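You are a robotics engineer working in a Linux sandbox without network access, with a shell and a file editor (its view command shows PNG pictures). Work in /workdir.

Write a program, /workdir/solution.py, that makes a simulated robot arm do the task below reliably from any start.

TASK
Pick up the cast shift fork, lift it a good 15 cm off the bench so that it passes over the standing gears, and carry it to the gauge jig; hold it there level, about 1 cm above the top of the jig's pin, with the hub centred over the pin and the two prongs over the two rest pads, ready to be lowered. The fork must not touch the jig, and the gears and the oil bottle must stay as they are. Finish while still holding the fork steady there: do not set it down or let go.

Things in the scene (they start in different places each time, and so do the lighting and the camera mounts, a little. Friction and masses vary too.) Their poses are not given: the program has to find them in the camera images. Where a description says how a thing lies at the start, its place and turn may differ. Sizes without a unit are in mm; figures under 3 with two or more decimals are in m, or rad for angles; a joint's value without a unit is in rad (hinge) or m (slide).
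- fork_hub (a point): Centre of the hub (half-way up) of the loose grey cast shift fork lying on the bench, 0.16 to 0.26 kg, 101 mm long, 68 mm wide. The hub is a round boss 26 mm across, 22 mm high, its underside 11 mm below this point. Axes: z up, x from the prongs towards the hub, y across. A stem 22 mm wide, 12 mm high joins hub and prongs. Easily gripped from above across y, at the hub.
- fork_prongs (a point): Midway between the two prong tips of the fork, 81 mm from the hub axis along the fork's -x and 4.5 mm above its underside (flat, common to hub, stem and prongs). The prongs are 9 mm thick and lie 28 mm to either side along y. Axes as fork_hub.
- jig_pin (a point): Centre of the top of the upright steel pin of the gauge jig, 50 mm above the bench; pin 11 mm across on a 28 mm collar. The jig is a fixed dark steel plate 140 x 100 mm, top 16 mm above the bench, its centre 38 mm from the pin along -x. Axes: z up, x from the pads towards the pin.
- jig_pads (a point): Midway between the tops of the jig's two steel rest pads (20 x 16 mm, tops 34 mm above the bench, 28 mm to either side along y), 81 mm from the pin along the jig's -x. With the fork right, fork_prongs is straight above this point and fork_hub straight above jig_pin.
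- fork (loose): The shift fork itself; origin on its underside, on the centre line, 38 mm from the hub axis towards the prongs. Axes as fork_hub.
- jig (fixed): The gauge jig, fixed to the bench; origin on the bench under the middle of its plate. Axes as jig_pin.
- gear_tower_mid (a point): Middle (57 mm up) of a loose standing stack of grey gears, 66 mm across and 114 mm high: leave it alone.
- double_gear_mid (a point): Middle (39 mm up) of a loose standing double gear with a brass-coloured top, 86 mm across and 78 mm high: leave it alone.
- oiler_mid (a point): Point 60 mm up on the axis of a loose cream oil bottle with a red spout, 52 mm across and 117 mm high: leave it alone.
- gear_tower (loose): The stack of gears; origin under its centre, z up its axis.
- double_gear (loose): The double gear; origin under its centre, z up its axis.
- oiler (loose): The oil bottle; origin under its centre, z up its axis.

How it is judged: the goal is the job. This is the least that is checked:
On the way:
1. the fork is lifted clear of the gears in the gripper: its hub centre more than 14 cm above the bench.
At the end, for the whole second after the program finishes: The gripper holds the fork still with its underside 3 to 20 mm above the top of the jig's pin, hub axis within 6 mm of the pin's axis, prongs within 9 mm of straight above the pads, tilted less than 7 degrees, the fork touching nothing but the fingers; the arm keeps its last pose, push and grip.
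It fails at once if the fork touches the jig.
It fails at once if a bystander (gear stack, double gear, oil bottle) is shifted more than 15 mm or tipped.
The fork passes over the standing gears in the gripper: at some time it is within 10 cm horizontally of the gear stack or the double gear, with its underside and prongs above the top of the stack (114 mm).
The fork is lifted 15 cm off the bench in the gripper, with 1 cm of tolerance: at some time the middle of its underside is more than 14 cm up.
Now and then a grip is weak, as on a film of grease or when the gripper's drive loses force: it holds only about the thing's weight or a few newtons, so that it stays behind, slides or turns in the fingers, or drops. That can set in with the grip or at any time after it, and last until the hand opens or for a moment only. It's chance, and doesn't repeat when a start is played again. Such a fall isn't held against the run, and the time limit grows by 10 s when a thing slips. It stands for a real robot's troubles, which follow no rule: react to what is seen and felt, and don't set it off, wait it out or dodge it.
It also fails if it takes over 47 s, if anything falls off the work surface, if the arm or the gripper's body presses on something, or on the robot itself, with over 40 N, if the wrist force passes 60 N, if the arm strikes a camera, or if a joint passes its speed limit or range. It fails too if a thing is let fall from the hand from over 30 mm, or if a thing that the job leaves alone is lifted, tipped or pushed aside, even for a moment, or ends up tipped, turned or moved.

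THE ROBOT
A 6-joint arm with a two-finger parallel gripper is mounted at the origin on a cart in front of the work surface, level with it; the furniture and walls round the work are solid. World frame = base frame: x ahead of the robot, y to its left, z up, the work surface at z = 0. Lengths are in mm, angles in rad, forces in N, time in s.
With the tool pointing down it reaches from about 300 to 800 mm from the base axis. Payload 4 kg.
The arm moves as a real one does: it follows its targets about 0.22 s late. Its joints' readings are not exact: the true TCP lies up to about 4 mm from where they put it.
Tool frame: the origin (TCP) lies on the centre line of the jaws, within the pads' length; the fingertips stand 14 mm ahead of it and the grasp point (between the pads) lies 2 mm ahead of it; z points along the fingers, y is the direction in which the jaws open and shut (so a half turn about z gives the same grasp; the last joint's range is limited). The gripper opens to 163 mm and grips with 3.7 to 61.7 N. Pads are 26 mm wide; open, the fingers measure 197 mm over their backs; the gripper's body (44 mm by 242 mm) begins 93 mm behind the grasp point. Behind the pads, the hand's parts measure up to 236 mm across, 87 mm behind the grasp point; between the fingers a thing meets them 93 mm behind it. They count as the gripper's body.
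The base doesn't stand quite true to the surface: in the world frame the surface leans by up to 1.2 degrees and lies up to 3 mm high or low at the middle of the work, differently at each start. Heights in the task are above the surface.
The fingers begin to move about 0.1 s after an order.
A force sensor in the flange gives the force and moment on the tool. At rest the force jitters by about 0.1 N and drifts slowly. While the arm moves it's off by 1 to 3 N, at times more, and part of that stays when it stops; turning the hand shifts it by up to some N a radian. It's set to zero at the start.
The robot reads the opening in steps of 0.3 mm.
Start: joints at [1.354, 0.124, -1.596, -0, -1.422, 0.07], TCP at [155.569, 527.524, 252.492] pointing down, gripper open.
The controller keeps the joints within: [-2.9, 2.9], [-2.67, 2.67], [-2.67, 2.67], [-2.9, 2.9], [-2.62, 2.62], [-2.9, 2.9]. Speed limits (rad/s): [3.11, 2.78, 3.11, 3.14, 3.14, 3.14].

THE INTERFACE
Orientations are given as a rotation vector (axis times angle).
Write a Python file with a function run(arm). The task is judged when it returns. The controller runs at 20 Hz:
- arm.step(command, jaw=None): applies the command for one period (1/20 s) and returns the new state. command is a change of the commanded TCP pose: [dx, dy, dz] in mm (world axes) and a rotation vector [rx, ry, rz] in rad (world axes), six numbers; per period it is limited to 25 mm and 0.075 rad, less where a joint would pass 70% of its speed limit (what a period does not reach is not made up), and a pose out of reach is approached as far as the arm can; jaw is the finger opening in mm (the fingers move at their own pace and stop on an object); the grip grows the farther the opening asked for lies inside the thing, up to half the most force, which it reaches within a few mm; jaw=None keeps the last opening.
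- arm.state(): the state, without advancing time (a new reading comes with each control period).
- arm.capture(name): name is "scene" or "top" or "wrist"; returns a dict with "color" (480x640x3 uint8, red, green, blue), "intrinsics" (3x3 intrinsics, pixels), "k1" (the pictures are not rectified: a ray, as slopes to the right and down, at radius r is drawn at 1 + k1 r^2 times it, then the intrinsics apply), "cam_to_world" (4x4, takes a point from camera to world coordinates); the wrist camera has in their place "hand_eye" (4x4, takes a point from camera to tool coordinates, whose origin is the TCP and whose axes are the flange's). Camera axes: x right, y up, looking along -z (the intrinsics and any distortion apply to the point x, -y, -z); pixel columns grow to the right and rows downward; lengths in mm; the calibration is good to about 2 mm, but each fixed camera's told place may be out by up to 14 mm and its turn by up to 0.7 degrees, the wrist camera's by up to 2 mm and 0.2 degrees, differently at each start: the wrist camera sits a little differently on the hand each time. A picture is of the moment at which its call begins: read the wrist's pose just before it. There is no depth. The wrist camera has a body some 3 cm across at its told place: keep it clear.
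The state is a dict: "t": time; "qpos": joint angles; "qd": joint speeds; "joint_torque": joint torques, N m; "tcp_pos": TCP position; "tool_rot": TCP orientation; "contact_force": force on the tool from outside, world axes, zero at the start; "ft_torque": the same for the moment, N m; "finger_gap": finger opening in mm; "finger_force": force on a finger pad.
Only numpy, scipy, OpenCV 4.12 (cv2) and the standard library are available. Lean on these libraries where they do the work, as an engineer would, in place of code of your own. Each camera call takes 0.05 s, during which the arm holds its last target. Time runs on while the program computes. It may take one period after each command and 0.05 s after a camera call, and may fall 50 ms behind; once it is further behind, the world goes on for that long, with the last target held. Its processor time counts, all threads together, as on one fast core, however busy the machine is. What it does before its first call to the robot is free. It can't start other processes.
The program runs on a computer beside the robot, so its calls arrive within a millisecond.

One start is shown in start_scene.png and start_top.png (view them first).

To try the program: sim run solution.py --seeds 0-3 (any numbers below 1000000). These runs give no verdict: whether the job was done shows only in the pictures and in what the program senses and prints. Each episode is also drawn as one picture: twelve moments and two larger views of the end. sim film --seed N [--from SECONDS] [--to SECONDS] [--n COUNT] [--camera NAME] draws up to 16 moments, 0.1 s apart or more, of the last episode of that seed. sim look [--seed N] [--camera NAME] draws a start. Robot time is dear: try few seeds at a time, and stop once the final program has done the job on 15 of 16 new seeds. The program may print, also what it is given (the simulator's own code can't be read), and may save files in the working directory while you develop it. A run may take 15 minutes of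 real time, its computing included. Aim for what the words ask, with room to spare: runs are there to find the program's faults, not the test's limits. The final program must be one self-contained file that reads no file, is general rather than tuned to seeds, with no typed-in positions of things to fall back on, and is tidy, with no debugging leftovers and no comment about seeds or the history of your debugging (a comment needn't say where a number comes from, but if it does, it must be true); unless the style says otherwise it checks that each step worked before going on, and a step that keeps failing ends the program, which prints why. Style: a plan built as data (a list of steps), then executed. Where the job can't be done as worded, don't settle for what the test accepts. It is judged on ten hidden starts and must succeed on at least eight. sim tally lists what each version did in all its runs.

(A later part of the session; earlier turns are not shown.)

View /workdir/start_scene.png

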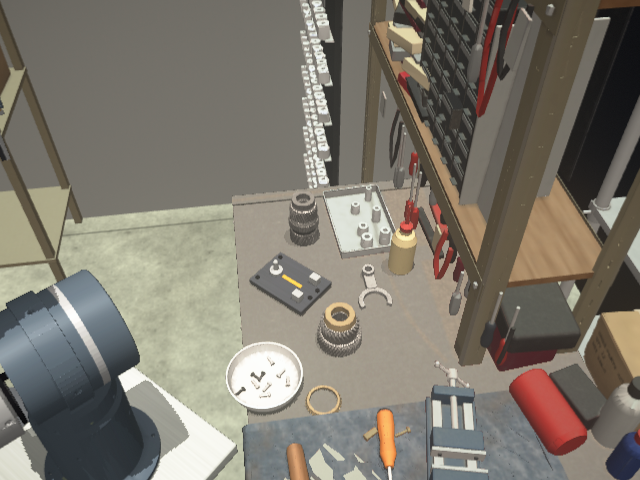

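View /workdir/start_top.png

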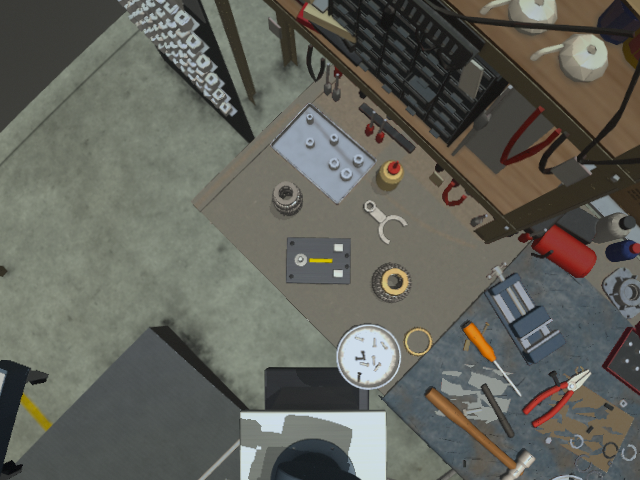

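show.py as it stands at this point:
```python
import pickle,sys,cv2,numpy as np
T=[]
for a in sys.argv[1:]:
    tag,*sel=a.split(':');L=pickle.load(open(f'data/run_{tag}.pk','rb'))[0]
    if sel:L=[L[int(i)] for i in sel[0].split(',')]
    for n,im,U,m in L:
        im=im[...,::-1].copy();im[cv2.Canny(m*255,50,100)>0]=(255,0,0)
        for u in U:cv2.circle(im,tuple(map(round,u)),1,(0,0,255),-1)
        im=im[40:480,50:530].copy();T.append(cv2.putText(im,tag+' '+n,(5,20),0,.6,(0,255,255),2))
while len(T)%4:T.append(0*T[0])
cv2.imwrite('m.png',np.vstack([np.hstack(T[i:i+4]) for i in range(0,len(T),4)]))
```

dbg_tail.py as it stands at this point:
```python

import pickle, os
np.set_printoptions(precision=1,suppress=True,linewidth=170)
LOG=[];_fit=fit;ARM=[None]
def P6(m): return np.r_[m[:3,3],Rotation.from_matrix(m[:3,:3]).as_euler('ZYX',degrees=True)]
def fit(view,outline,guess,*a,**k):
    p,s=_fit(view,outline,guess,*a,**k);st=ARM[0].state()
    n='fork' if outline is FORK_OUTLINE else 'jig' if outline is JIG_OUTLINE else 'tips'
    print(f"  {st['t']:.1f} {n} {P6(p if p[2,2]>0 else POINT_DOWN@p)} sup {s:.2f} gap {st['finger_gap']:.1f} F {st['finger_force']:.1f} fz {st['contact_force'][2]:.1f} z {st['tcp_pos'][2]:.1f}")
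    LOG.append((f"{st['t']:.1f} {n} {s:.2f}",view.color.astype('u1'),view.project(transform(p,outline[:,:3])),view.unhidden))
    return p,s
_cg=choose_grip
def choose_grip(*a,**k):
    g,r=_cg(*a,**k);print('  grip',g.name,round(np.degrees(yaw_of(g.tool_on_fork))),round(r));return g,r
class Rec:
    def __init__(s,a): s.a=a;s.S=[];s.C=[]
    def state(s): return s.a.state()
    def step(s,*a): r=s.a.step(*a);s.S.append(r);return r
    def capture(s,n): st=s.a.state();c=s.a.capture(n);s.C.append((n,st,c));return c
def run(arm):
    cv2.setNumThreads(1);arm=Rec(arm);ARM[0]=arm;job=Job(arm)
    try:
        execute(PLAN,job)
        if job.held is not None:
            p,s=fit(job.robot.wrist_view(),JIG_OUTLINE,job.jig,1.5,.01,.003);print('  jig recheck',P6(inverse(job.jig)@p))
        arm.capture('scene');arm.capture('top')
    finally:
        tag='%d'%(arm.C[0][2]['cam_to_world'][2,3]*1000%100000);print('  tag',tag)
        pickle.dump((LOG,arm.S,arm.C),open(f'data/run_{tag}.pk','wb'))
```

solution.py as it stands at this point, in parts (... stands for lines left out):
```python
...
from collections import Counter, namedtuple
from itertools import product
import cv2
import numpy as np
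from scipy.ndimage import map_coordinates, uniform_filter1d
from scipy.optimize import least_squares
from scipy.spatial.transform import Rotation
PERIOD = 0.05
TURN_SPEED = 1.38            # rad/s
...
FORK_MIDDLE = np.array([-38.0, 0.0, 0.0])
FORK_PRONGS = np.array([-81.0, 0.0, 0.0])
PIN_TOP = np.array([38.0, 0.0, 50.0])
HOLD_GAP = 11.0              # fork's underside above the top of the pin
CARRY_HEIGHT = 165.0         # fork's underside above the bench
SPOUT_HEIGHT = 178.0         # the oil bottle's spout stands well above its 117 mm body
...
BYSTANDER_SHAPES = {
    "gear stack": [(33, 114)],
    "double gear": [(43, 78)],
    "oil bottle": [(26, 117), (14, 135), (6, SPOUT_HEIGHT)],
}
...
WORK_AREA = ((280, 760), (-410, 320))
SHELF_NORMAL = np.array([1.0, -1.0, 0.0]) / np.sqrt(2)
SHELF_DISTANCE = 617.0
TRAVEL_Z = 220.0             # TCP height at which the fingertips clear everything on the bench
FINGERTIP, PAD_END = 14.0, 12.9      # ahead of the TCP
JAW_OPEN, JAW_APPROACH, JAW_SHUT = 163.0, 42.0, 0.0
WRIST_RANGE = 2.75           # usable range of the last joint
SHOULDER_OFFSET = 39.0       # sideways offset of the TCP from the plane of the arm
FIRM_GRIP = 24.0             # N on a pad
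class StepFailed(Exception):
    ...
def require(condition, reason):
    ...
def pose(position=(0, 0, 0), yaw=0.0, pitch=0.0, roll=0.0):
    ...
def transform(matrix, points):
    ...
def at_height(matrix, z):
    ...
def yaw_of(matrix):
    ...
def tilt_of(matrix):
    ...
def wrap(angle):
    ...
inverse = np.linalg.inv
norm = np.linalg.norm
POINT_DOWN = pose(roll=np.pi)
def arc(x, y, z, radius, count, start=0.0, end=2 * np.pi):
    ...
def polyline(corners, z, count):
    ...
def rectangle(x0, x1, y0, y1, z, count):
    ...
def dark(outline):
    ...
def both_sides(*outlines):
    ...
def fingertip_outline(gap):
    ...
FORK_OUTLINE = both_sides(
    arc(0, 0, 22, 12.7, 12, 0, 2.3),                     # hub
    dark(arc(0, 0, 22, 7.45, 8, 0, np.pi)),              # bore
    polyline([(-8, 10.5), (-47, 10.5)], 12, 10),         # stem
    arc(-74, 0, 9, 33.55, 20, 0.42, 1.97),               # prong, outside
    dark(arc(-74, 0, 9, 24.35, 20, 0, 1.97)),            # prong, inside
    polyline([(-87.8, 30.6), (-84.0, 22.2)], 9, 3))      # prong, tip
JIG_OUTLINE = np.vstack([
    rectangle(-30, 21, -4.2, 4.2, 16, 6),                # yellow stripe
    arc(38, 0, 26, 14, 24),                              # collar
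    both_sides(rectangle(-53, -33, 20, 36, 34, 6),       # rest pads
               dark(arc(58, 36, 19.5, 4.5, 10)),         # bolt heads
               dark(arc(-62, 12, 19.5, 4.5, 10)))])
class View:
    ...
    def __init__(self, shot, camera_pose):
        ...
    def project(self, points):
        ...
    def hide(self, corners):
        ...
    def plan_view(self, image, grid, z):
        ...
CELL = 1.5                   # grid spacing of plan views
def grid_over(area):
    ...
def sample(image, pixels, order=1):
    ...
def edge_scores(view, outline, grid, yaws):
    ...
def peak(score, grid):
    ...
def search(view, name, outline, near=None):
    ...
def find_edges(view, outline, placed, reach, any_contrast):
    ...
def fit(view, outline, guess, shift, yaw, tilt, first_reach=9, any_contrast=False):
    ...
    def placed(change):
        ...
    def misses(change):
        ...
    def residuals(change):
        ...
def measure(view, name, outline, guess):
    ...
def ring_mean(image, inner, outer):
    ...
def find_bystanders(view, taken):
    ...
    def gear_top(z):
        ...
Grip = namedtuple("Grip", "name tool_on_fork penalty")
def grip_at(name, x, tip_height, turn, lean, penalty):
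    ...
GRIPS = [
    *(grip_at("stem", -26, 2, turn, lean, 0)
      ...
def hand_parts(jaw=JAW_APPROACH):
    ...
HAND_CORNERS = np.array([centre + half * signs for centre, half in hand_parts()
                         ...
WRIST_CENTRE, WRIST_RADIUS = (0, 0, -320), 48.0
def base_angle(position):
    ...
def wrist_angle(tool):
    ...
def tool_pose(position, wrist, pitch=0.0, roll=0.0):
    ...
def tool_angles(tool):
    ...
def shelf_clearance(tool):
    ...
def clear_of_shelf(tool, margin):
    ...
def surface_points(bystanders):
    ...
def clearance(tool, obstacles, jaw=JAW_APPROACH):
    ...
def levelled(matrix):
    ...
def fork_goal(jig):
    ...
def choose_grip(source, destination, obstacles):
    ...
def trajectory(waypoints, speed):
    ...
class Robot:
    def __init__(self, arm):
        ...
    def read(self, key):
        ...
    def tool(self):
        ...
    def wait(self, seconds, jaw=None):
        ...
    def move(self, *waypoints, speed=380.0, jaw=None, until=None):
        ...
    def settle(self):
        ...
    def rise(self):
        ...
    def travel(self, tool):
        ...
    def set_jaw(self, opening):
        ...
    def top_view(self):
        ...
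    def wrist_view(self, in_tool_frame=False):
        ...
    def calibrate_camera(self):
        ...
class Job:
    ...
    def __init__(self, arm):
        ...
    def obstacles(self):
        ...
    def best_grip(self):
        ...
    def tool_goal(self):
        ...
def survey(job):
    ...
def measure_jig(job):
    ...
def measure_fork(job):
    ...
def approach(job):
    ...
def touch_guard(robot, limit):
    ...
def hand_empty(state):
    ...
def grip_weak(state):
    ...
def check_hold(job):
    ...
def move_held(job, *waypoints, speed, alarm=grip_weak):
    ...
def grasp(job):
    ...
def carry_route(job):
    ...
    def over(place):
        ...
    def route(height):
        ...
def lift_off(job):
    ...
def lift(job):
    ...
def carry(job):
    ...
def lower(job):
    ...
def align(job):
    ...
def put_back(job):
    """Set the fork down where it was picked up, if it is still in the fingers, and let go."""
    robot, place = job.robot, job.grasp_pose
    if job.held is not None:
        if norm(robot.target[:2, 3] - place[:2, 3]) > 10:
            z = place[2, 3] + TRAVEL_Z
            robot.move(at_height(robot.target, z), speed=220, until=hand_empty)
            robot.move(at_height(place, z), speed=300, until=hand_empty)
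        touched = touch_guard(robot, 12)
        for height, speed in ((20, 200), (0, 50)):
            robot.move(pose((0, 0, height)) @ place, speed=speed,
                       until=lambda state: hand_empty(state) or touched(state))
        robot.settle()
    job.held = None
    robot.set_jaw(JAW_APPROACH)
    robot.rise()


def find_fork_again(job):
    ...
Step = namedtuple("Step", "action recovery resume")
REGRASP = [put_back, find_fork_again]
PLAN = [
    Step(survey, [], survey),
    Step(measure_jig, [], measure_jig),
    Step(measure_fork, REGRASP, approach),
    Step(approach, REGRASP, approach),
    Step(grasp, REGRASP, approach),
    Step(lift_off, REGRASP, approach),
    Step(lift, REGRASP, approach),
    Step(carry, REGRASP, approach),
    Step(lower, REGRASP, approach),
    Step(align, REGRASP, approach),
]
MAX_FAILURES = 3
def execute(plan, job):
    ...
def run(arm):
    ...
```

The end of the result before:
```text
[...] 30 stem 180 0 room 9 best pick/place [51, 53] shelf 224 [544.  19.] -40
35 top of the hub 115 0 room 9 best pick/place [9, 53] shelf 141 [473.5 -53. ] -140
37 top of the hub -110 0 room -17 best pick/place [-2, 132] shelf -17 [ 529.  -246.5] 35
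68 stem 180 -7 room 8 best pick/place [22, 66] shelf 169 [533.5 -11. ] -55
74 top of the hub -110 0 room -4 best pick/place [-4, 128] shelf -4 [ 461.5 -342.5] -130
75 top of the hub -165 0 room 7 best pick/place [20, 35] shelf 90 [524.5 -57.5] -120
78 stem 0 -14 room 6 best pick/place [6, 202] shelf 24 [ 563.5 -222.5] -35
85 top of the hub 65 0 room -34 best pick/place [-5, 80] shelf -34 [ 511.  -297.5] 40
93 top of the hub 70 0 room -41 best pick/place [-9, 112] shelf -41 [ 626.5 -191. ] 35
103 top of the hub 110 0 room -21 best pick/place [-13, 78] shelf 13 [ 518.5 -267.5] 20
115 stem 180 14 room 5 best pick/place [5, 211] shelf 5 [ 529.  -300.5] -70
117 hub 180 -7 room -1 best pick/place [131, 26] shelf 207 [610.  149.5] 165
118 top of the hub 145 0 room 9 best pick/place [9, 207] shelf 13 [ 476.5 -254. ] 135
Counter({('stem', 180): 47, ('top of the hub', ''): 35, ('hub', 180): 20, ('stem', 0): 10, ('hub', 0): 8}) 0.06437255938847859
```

```bash
cd /workdir; python3 - <<'E'
s=open('dbg_tail.py').read()
s=s.replace("""        if job.held is not None:
            p,s=fit(job.robot.wrist_view(),JIG_OUTLINE,job.jig,1.5,.01,.003);print('  jig recheck',P6(inverse(job.jig)@p))
""","""        Q=np.array([s['qpos'] for s in arm.S]);print('  max|q|',abs(Q).max(0).round(2).tolist())
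        if job.held is not None:
            M=np.array([Rotation.from_rotvec(s['tool_rot']).apply(transform(job.held,FORK_MIDDLE))+s['tcp_pos'] for s in arm.S if s['finger_force']>20]);M=M[M[:,2]-job.jig[2,3]>150]
            if len(M):print('  height',round(M[:,2].max()-job.fork[2,3]),'closest',{n:round(norm(M[:,:2]-p,axis=1).min()) for n,p in job.bystanders.items()})
""")
s=s.replace("""    print(f"  {st['t']:.1f} {n}""","""    if a[3:4]!=(3,):print(f"  {st['t']:.1f} {n}""").replace("round(r));return","round(np.degrees(tilt_of(g.tool_on_fork@POINT_DOWN))),'room',round(r));return")
open('dbg_tail.py','w').write(s)
E
cat solution.py dbg_tail.py > dbg.py; sim run dbg.py --seeds 2,17,20,23
```

```text
seed 2: ran (54.09 s, 1.29 s of it while the program computed)
  peaks (forces smoothed over 0.04 s; joint_speed as a share of its limit): {'wrist_N': 13.9, 'joint_speed': 0.63}
  printed:
      grip hub 180 21 room 23
      4.0 tips [-2.5  0.6  0.5  0.   0.  -0. ] sup 1.00 gap 163.1 F 0.0 fz 0.2 z 220.4
      4.1 jig [ 519.1 -204.7   -7.6   78.9    0.     0. ] sup 0.93 gap 163.1 F 0.0 fz 0.3 z 220.4
      grip hub 180 21 room 20
      5.9 fork [588.6  15.9  -3.9 -42.6   0.2   0.4] sup 1.00 gap 163.1 F 0.0 fz 0.2 z 219.9
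      grip hub 180 21 room 20
      7.3 fork [588.1  15.8  -3.6 -42.6   0.2   0.7] sup 1.00 gap 163.1 F 0.0 fz 0.5 z 100.3
      10.6 fork [  -2.4   -0.3  -19.9 -179.7  -21.2    0.8] sup 1.00 gap 24.8 F 30.8 fz 1.3 z 16.7
      11.6 fork [  -2.6   -0.3  -19.8 -179.6  -22.1    0.8] sup 0.99 gap 24.8 F 30.8 fz -3.1 z 30.0
      13.0 fork [  -2.7   -0.3  -20.2 -179.7  -22.1    0.6] sup 0.94 gap 24.8 F 30.8 fz -2.8 z 181.9
      17.2 fork [ -5.4   0.1 -20.  176.1 -31.    2. ] sup 0.93 gap 24.8 F 30.8 fz -2.7 z 183.3
    17.2 s: carry failed: the fork has slipped in the fingers
      26.7 fork [588.6  16.7  -3.7 -46.3   0.3   0.4] sup 1.00 gap 163.1 F 0.0 fz -0.4 z 218.6
      grip hub 180 21 room 20
      28.0 fork [588.1  16.6  -3.7 -46.3   0.3   0.6] sup 1.00 gap 163.1 F 0.0 fz -0.3 z 99.6
      31.4 fork [  -2.2   -0.2  -19.1 -180.   -21.2    0.8] sup 1.00 gap 24.8 F 30.8 fz 2.1 z 15.8
      32.4 fork [ -4.7   0.2 -20.7 176.2 -28.2   1.5] sup 0.99 gap 24.8 F 30.8 fz -1.7 z 29.3
      33.9 fork [ -5.3   0.2 -21.7 176.2 -29.2   1.4] sup 0.95 gap 24.8 F 30.8 fz -2.5 z 181.2
    33.9 s: lift failed: the fork has slipped in the fingers
      39.0 fork [588.8  16.9  -3.7 -50.2   0.4   0.3] sup 1.00 gap 163.1 F 0.0 fz -0.4 z 219.5
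      grip hub 180 21 room 20
      40.3 fork [588.2  16.8  -3.8 -50.1   0.3   0.5] sup 1.00 gap 163.1 F 0.0 fz -0.1 z 100.5
      43.6 fork [  -2.2   -0.2  -18.9 -180.   -21.2    0.7] sup 0.99 gap 24.8 F 30.8 fz 1.9 z 15.8
      44.6 fork [  -2.4   -0.3  -18.8 -179.9  -22.1    0.8] sup 1.00 gap 24.8 F 30.8 fz -2.3 z 29.1
      46.1 fork [  -2.6   -0.3  -19.9 -180.   -21.5    0.9] sup 0.98 gap 24.8 F 30.8 fz -2.5 z 181.2
      50.1 fork [  -2.1   -0.4  -16.8 -179.8  -23.     0.8] sup 0.91 gap 24.8 F 30.8 fz -2.7 z 182.1
      51.4 fork [  -1.7   -0.6  -15.8 -179.6  -24.2    0.9] sup 0.94 gap 24.8 F 30.8 fz -2.0 z 95.5
      51.5 jig [ 518.8 -204.2   -7.5   78.4    0.     0. ] sup 0.97 gap 24.8 F 30.8 fz -1.8 z 95.3
      52.7 fork [  -1.5   -0.5  -15.2 -179.6  -24.4    0.2] sup 0.95 gap 24.8 F 30.8 fz -2.3 z 67.9
    holding the fork by the hub, 10.9 mm above the pin: hub off by 0.3 mm, prongs by 0.3 mm, tilt 0.7 degrees
      max|q| [1.35, 0.71, 2.26, 0.47, 1.73, 2.52]
      height 225 closest {'oil bottle': 79, 'double gear': 134, 'gear stack': 13}
      tag 2470
seed 17: ran (20.27 s, 0.72 s of it while the program computed)
  peaks (forces smoothed over 0.04 s; joint_speed as a share of its limit): {'wrist_N': 2.8, 'joint_speed': 0.43}
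  printed:
      grip hub 0 28 room 23
      4.2 tips [ 0.1 -0.1 -1.   0.   0.  -0. ] sup 1.00 gap 163.1 F 0.0 fz 0.0 z 220.4
      4.2 jig [ 505.9 -249.9   -6.5   91.5   -0.7   -0. ] sup 1.00 gap 163.1 F 0.0 fz 0.0 z 220.4
      grip hub 0 28 room 26
      6.7 fork [631.6 200.8  -1.   39.2   0.    0.2] sup 0.91 gap 163.1 F 0.0 fz -0.9 z 220.0
      grip hub 0 28 room 26
      8.1 fork [631.1 200.5  -0.2  39.2  -0.4   0.5] sup 0.96 gap 163.1 F 0.0 fz 0.2 z 100.6
      11.4 fork [  4.   -0.  -20.   -0.  -28.4  -0.1] sup 0.89 gap 24.8 F 30.8 fz 0.9 z 20.4
      12.3 fork [  4.4  -0.2 -19.6  -0.  -29.4  -0.2] sup 0.91 gap 24.8 F 30.8 fz -2.4 z 33.7
      13.9 fork [  4.7  -0.2 -19.    0.1 -29.4  -0.1] sup 0.91 gap 24.8 F 30.8 fz -3.3 z 185.9
      16.3 fork [  4.8  -0.3 -18.5   0.1 -29.3  -0.4] sup 0.86 gap 24.8 F 30.8 fz -2.5 z 186.3
      17.6 fork [  5.   -0.3 -18.3   0.1 -29.5  -0.4] sup 0.92 gap 24.8 F 30.8 fz -2.4 z 99.7
      17.7 jig [ 505.1 -249.4   -7.3   91.6   -0.7   -0. ] sup 0.65 gap 24.8 F 30.8 fz -2.3 z 99.5
      18.9 fork [  5.2  -0.3 -18.    0.1 -29.5  -0.4] sup 0.91 gap 24.8 F 30.8 fz -1.8 z 72.5
    holding the fork by the hub, 10.3 mm above the pin: hub off by 0.5 mm, prongs by 0.5 mm, tilt 0.1 degrees
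      max|q| [1.35, 1.11, 2.13, 0.62, 2.07, 1.41]
      height 171 closest {'oil bottle': 115, 'double gear': 67, 'gear stack': 4}
      tag 63722
seed 20: ran (19.92 s, 0.72 s of it while the program computed)
  peaks (forces smoothed over 0.04 s; joint_speed as a share of its limit): {'wrist_N': 2.42, 'joint_speed': 0.37}
  printed:
      grip stem 180 7 room 22
      4.2 tips [-1.   0.2 -0.7 -0.1  0.   0. ] sup 1.00 gap 163.1 F 0.0 fz 0.1 z 220.4
      4.2 jig [ 463.1 -256.8   -1.1   95.9    0.3   -0.4] sup 0.96 gap 163.1 F 0.0 fz 0.2 z 220.4
      grip stem 180 0 room 24
      6.4 fork [ 528.2  112.1   -3.7 -155.9   -0.4    0.4] sup 1.00 gap 163.1 F 0.0 fz 0.6 z 220.0
      grip stem 180 0 room 24
      7.8 fork [ 528.1  111.8   -4.4 -156.     0.2    0.4] sup 0.94 gap 163.1 F 0.0 fz 0.4 z 100.3
      11.1 fork [ -25.4   -0.4  -14.5 -180.     0.2    1.1] sup 0.87 gap 21.4 F 30.8 fz 2.3 z 11.0
      12.1 fork [-25.4  -0.4 -14.4 180.    0.   -0.1] sup 0.89 gap 21.4 F 30.6 fz -1.7 z 24.9
      13.6 fork [ -25.5   -0.5  -14.4 -179.9   -0.     0.4] sup 0.84 gap 21.4 F 30.6 fz -1.2 z 179.2
      16.0 fork [ -25.5   -0.7  -14.5 -179.8   -1.     0.8] sup 0.95 gap 21.4 F 30.6 fz -1.3 z 180.9
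      17.3 fork [ -25.5   -0.4  -14.3 -180.    -1.     0.3] sup 0.94 gap 21.4 F 30.6 fz -1.0 z 100.3
      17.4 jig [ 463.2 -256.9   -0.8   96.     0.2   -0.4] sup 0.86 gap 21.4 F 30.6 fz -1.1 z 100.1
      18.5 fork [-25.3  -0.1 -14.3 179.9  -0.8  -0.2] sup 0.96 gap 21.4 F 30.6 fz -1.4 z 74.4
    holding the fork by the stem, 10.6 mm above the pin: hub off by 0.1 mm, prongs by 0.2 mm, tilt 0.5 degrees
      max|q| [1.35, 0.52, 2.18, 0.01, 1.47, 1.07]
      height 173 closest {'oil bottle': 101, 'double gear': 75, 'gear stack': 14}
      tag 97870
seed 23: ran (19.95 s, 0.7 s of it while the program computed)
  peaks (forces smoothed over 0.04 s; joint_speed as a share of its limit): {'wrist_N': 3.01, 'joint_speed': 0.35}
  printed:
      grip stem 180 0 room 46
      4.0 tips [-1.6  0.5 -1.5  0.1 -0.  -0. ] sup 1.00 gap 163.1 F 0.0 fz 0.1 z 220.9
      4.0 jig [ 452.  -195.8   -0.1   80.     1.2   -0.1] sup 1.00 gap 163.1 F 0.0 fz 0.4 z 220.9
      grip stem 180 0 room 45
      6.2 fork [ 571.6  141.3   -0.8 -147.1   -0.4    0.3] sup 0.99 gap 163.1 F 0.0 fz 0.2 z 220.0
      grip stem 180 0 room 45
      7.5 fork [ 571.4  141.1   -0.6 -147.    -1.1    0.4] sup 0.99 gap 163.1 F 0.0 fz 0.1 z 100.5
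      10.9 fork [ -25.7   -0.9  -14.9 -179.4   -1.2    2.1] sup 0.89 gap 21.4 F 30.8 fz 2.2 z 14.5
      11.9 fork [ -25.7   -1.   -14.7 -179.2   -1.7    2.3] sup 0.86 gap 21.4 F 30.7 fz -2.2 z 28.4
      13.4 fork [ -25.8   -0.6  -14.8 -179.4   -2.     1.1] sup 0.84 gap 21.4 F 30.7 fz -2.5 z 179.9
      16.1 fork [-26.3  -0.  -15.4 179.8  -1.5  -0.3] sup 0.91 gap 21.4 F 30.7 fz -2.3 z 181.2
      17.4 fork [-26.4   0.1 -15.7 179.7  -1.4  -0.5] sup 0.93 gap 21.4 F 30.7 fz -1.9 z 102.7
      17.4 jig [ 452.1 -195.8    0.    79.9    1.2   -0.1] sup 1.00 gap 21.4 F 30.7 fz -1.8 z 102.5
      18.6 fork [-26.1   0.2 -15.5 179.7  -1.1  -0.7] sup 0.97 gap 21.4 F 30.7 fz -2.2 z 76.3
    holding the fork by the stem, 10.4 mm above the pin: hub off by 0.6 mm, prongs by 0.6 mm, tilt 0.3 degrees
      max|q| [1.35, 0.52, 2.15, 0.06, 1.46, 1.51]
      height 168 closest {'oil bottle': 188, 'double gear': 5, 'gear stack': 103}
      tag 97433
seed 2 drawn, picture: /workdir/pics/film_9_2.png
seed 17 drawn, picture: /workdir/pics/film_9_17.png
seed 20 drawn, picture: /workdir/pics/film_9_20.png
seed 23 drawn, picture: /workdir/pics/film_9_23.png
4 run
```

```bash
cd /workdir; cat > exp_tail.py <<'E'

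np.set_printoptions(precision=1,suppress=True,linewidth=170)
def P6(m): return np.r_[m[:3,3],Rotation.from_matrix(m[:3,:3]).as_euler('ZYX',degrees=True)]
def run(arm):
    cv2.setNumThreads(1);job=Job(arm);r=job.robot;d=np.radians
    for a in (survey,measure_jig,measure_fork):a(job)
    for g in [grip_at('stem28',-32,2,0,d(-28),0),grip_at('stem18',-29.5,2,0,d(-18),0),grip_at('hub0',0,3,0,0,0),grip_at('top35',0,12.5,d(35),0,0)]:
        goal=levelled(job.fork)@g.tool_on_fork;c=clearance(goal,job.obstacles());print(g.name,'room',c)
        if c<5:continue
        job.grip=g;r.move(at_height(goal,60),jaw=JAW_APPROACH) if g.name!='stem28' else (r.set_jaw(42),r.move(at_height(goal,200),at_height(goal,60)));r.settle()
        try:
            grasp(job);f0,t0=r.read('contact_force'),r.read('ft_torque');print(P6(POINT_DOWN@job.held),f0)
            up=pose((0,0,25))@job.grasp_pose;r.move(up);r.settle();print(r.read('contact_force')-f0,(r.read('ft_torque')-t0)*1000)
            for k in range(4):
                check_hold(job);print('  ',round(r.read('t'),1),P6(inverse(job.gripped)@job.held),r.read('finger_gap'),round(r.read('finger_force'),2))
                if k<3:r.move(pose((15*(k%2),0,30*(1-k%2)))@up@pose(yaw=.1*(k%2)));r.wait(.3)
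        except StepFailed as e:print(e,P6(inverse(job.gripped)@job.held))
        r.move(pose((0,0,1))@job.grasp_pose,speed=100);r.settle();job.fork=at_height(r.tool()@job.held,job.fork[2,3]);r.set_jaw(42);r.move(at_height(r.target,60))
E
cat solution.py exp_tail.py > exp.py; sim run exp.py --seeds 2; python3 show.py 2470:5,9,11,-10,-6,-1 63722:2,3,5,11,14,16 97870:3,5,9,16
```

View /workdir/m.png

```text
seed 2: stopped at 16.86 s: the force at the wrist passed 60 N (16.86 s, 0.78 s of it while the program computed)
  peaks (forces smoothed over 0.04 s; joint_speed as a share of its limit): {'wrist_N': 60.06, 'joint_speed': 0.32}
  printed:
    stem28 room 39.31676924783619
    [ -30.9   -0.3   -5.  -179.9  -28.3    0.7] [-0.   1.7  1.8]
    [ 0.7 -0.5 -1.9] [-250.5 -130.9    1.3]
    the fork has slipped in the fingers [  2.1  -0.5  -8.3   1.5 -10.3   0.4]
    stem18 room 35.252112782339616
    the hand met something on the way down [  2.1  -0.5  -8.3   1.5 -10.3   0.4]
seed 2 drawn, picture: /workdir/pics/film_10_2.png
1 run
```

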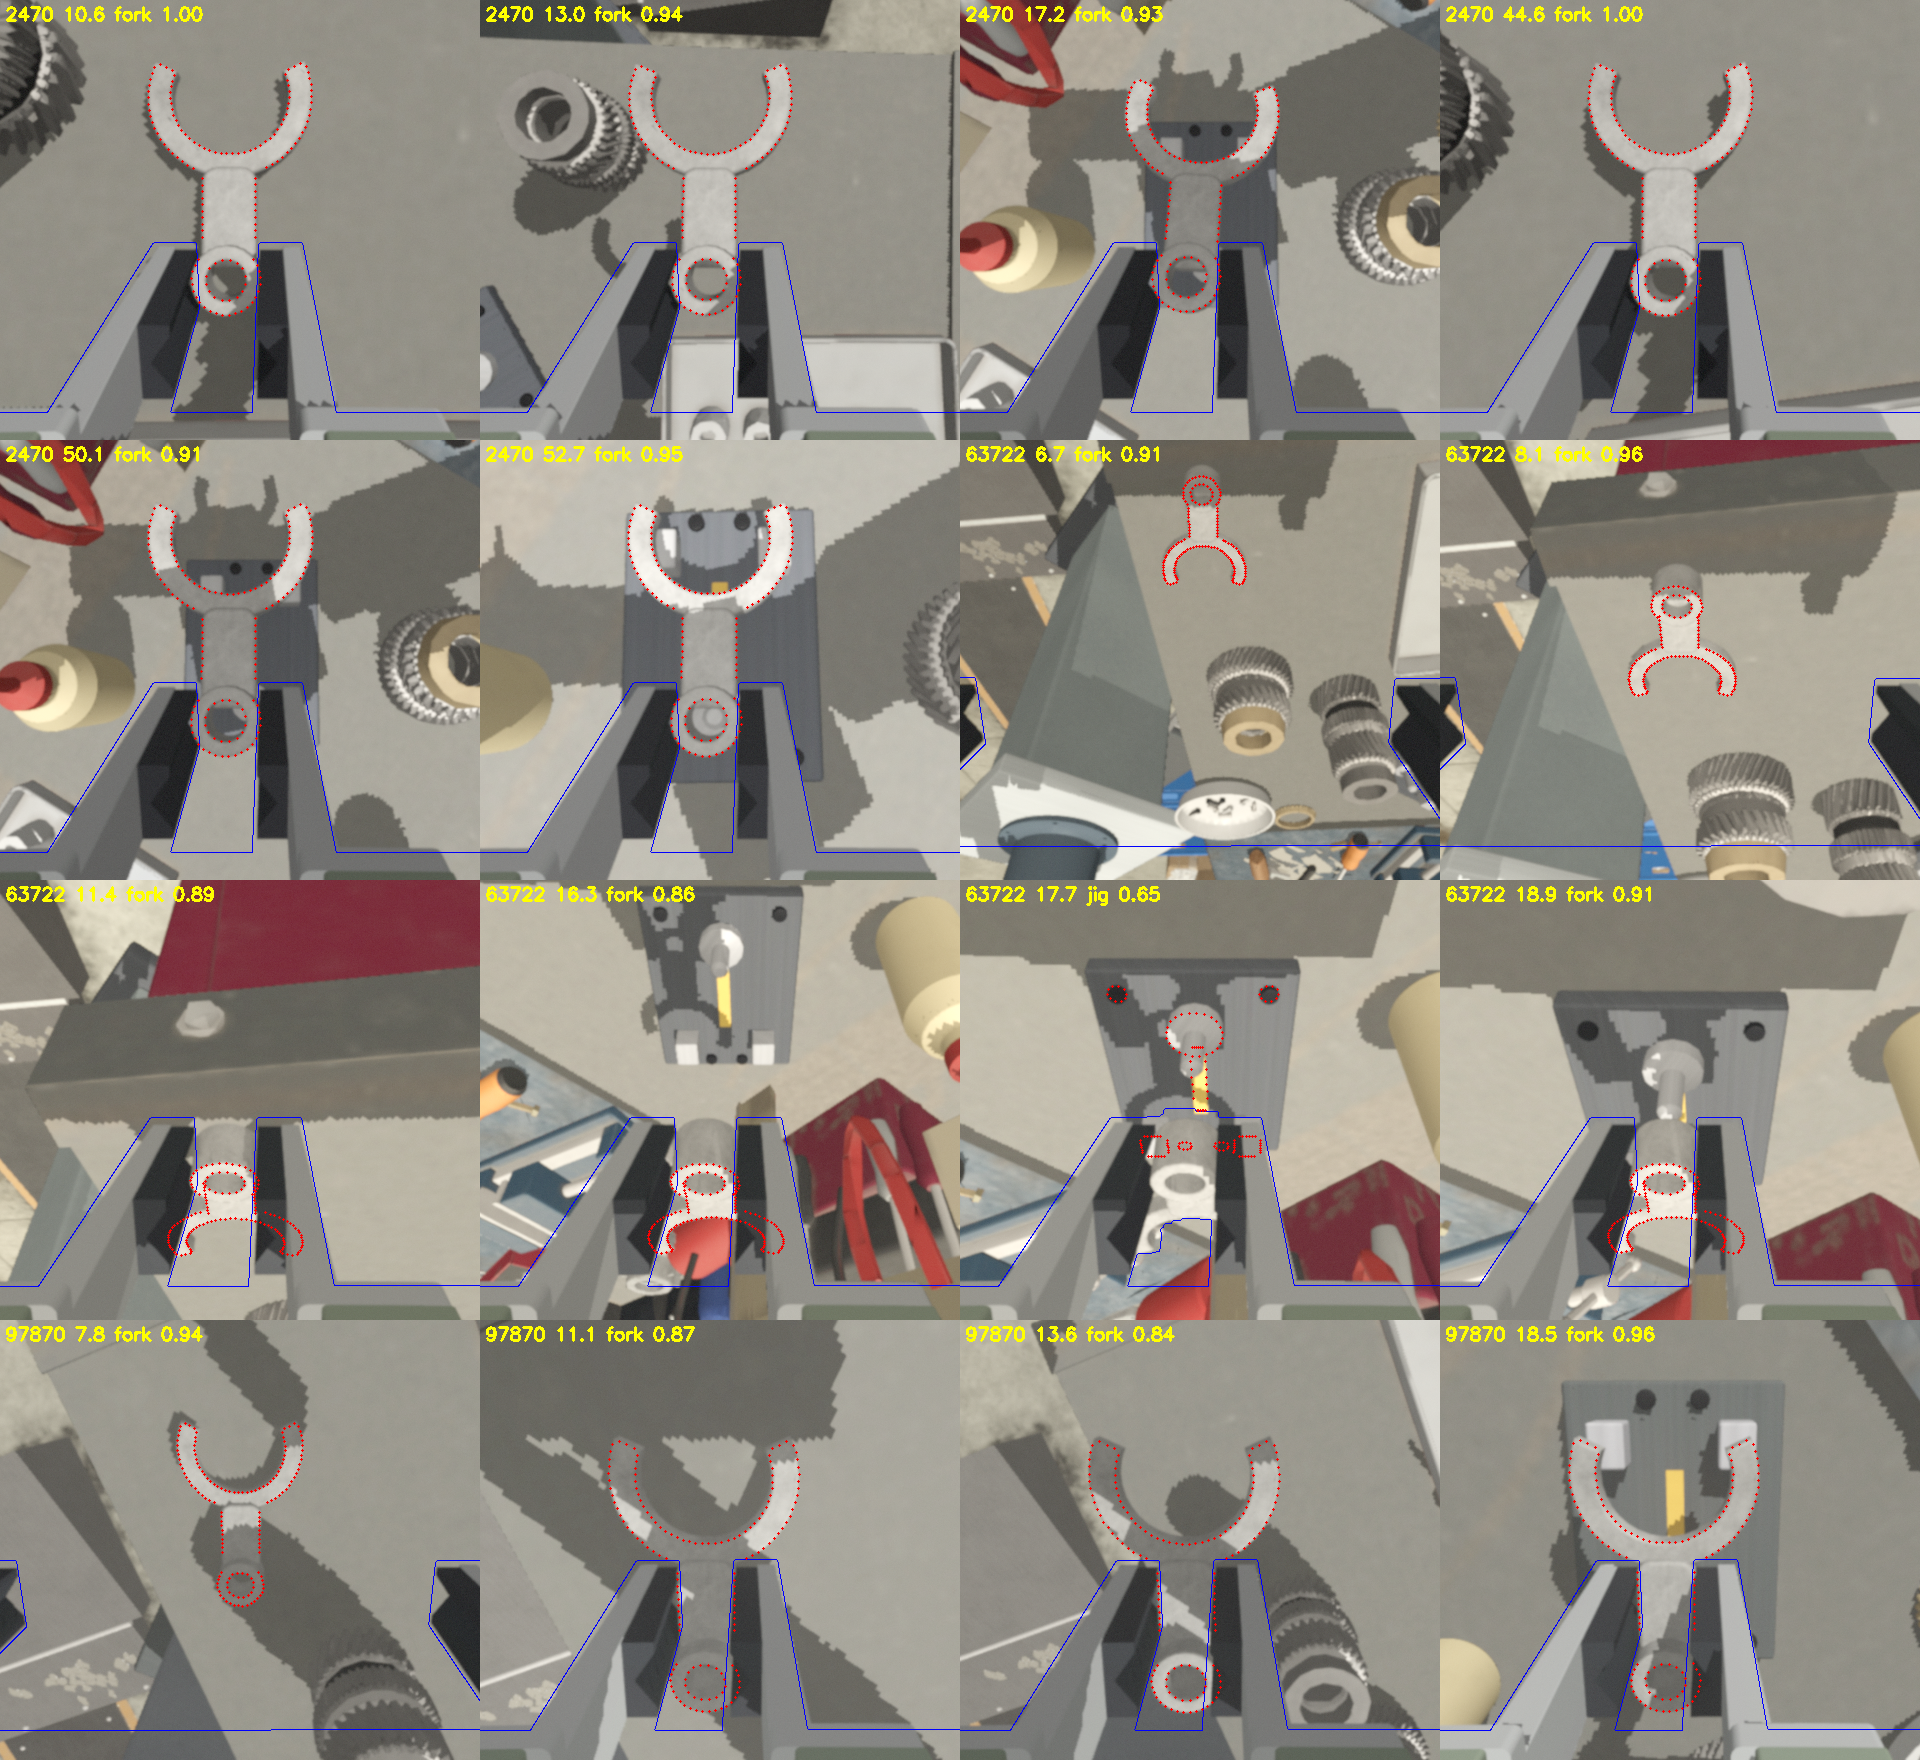

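```bash
cd /workdir; f=$(sim film --seed 2 --from 10.5 --to 13.5 --n 12 --camera wrist | grep -o '/workdir.*png'); cp $f m.png; python3 -c "
import pickle,numpy as np
np.set_printoptions(precision=1,suppress=True,linewidth=200)
S=pickle.load(open('data/run_2470.pk','rb'))[1]
for a,b in ((13,17.2),(31.4,33.9),(46,50)):
  print(np.array([s['finger_force'] for s in S if a<s['t']<b]));print(np.array([s['finger_gap'] for s in S if a<s['t']<b]))"
```

View /workdir/m.png

```text
[30.8 30.8 30.8 30.8 30.8 30.8 30.8 30.8 30.8 30.8 30.8 30.8 30.8 30.9 30.9 30.8 30.8 30.8 30.8 30.8 30.8 30.8 30.8 30.8 30.8 30.8 30.8 30.8 30.8 30.8 30.8 30.8 30.8 30.8 30.8 30.8 30.8 30.8 30.8
 30.8 30.8 30.8 30.8 30.8 30.8 30.8 30.8 30.8 30.8 30.8 30.8 30.8 30.8 30.8 30.8 30.8 30.8 30.8 30.8 30.8 30.8 30.8 30.8 30.8 30.8 30.8 30.8 30.8 30.8 30.8 30.8 30.8 30.8 30.8 30.8 30.8 30.8 30.8
 30.8 30.8 30.8 30.8 30.8]
[24.8 24.8 24.8 24.8 24.8 24.8 24.8 24.8 24.8 24.8 24.8 24.8 24.8 24.8 24.8 24.8 24.8 24.8 24.8 24.8 24.8 24.8 24.8 24.8 24.8 24.8 24.8 24.8 24.8 24.8 24.8 24.8 24.8 24.8 24.8 24.8 24.8 24.8 24.8
 24.8 24.8 24.8 24.8 24.8 24.8 24.8 24.8 24.8 24.8 24.8 24.8 24.8 24.8 24.8 24.8 24.8 24.8 24.8 24.8 24.8 24.8 24.8 24.8 24.8 24.8 24.8 24.8 24.8 24.8 24.8 24.8 24.8 24.8 24.8 24.8 24.8 24.8 24.8
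 24.8 24.8 24.8 24.8 24.8]
[30.8 30.8 30.8 30.8 30.8 30.8 30.8 30.8 30.8 30.8 30.8 30.8 30.8 30.8 30.8 30.8 30.9 30.9 30.8 30.8 30.8 30.8 30.8 30.8 30.8 30.8 30.8 30.8 30.8 30.8 30.8 30.8 30.8 30.8 30.8 30.8 30.8 30.8 30.8
 30.8 30.8 30.8 30.8 30.8 30.8 30.8 30.8 30.8]
[24.8 24.8 24.8 24.8 24.8 24.8 24.8 24.8 24.8 24.8 24.8 24.8 24.8 24.8 24.8 24.8 24.8 24.8 24.8 24.8 24.8 24.8 24.8 24.8 24.8 24.8 24.8 24.8 24.8 24.8 24.8 24.8 24.8 24.8 24.8 24.8 24.8 24.8 24.8
 24.8 24.8 24.8 24.8 24.8 24.8 24.8 24.8 24.8]
[30.8 30.8 30.8 30.8 30.8 30.8 30.8 30.8 30.8 30.8 30.8 30.8 30.8 30.8 30.8 30.8 30.8 30.8 30.8 30.8 30.8 30.8 30.8 30.8 30.8 30.8 30.8 30.8 30.8 30.8 30.8 30.8 30.8 30.8 30.8 30.8 30.8 30.8 30.8
 30.8 30.8 30.8 30.8 30.8 30.8 30.8 30.8 30.8 30.8 30.8 30.8 30.8 30.8 30.8 30.8 30.8 30.8 30.8 30.8 30.8 30.8 30.8 30.8 30.8 30.8 30.8 30.8 30.8 30.8 30.8 30.8 30.8 30.8 30.8 30.8 30.8 30.8 30.8
 30.8]
[24.8 24.8 24.8 24.8 24.8 24.8 24.8 24.8 24.8 24.8 24.8 24.8 24.8 24.8 24.8 24.8 24.8 24.8 24.8 24.8 24.8 24.8 24.8 24.8 24.8 24.8 24.8 24.8 24.8 24.8 24.8 24.8 24.8 24.8 24.8 24.8 24.8 24.8 24.8
 24.8 24.8 24.8 24.8 24.8 24.8 24.8 24.8 24.8 24.8 24.8 24.8 24.8 24.8 24.8 24.8 24.8 24.8 24.8 24.8 24.8 24.8 24.8 24.8 24.8 24.8 24.8 24.8 24.8 24.8 24.8 24.8 24.8 24.8 24.8 24.8 24.8 24.8 24.8
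 24.8]
```

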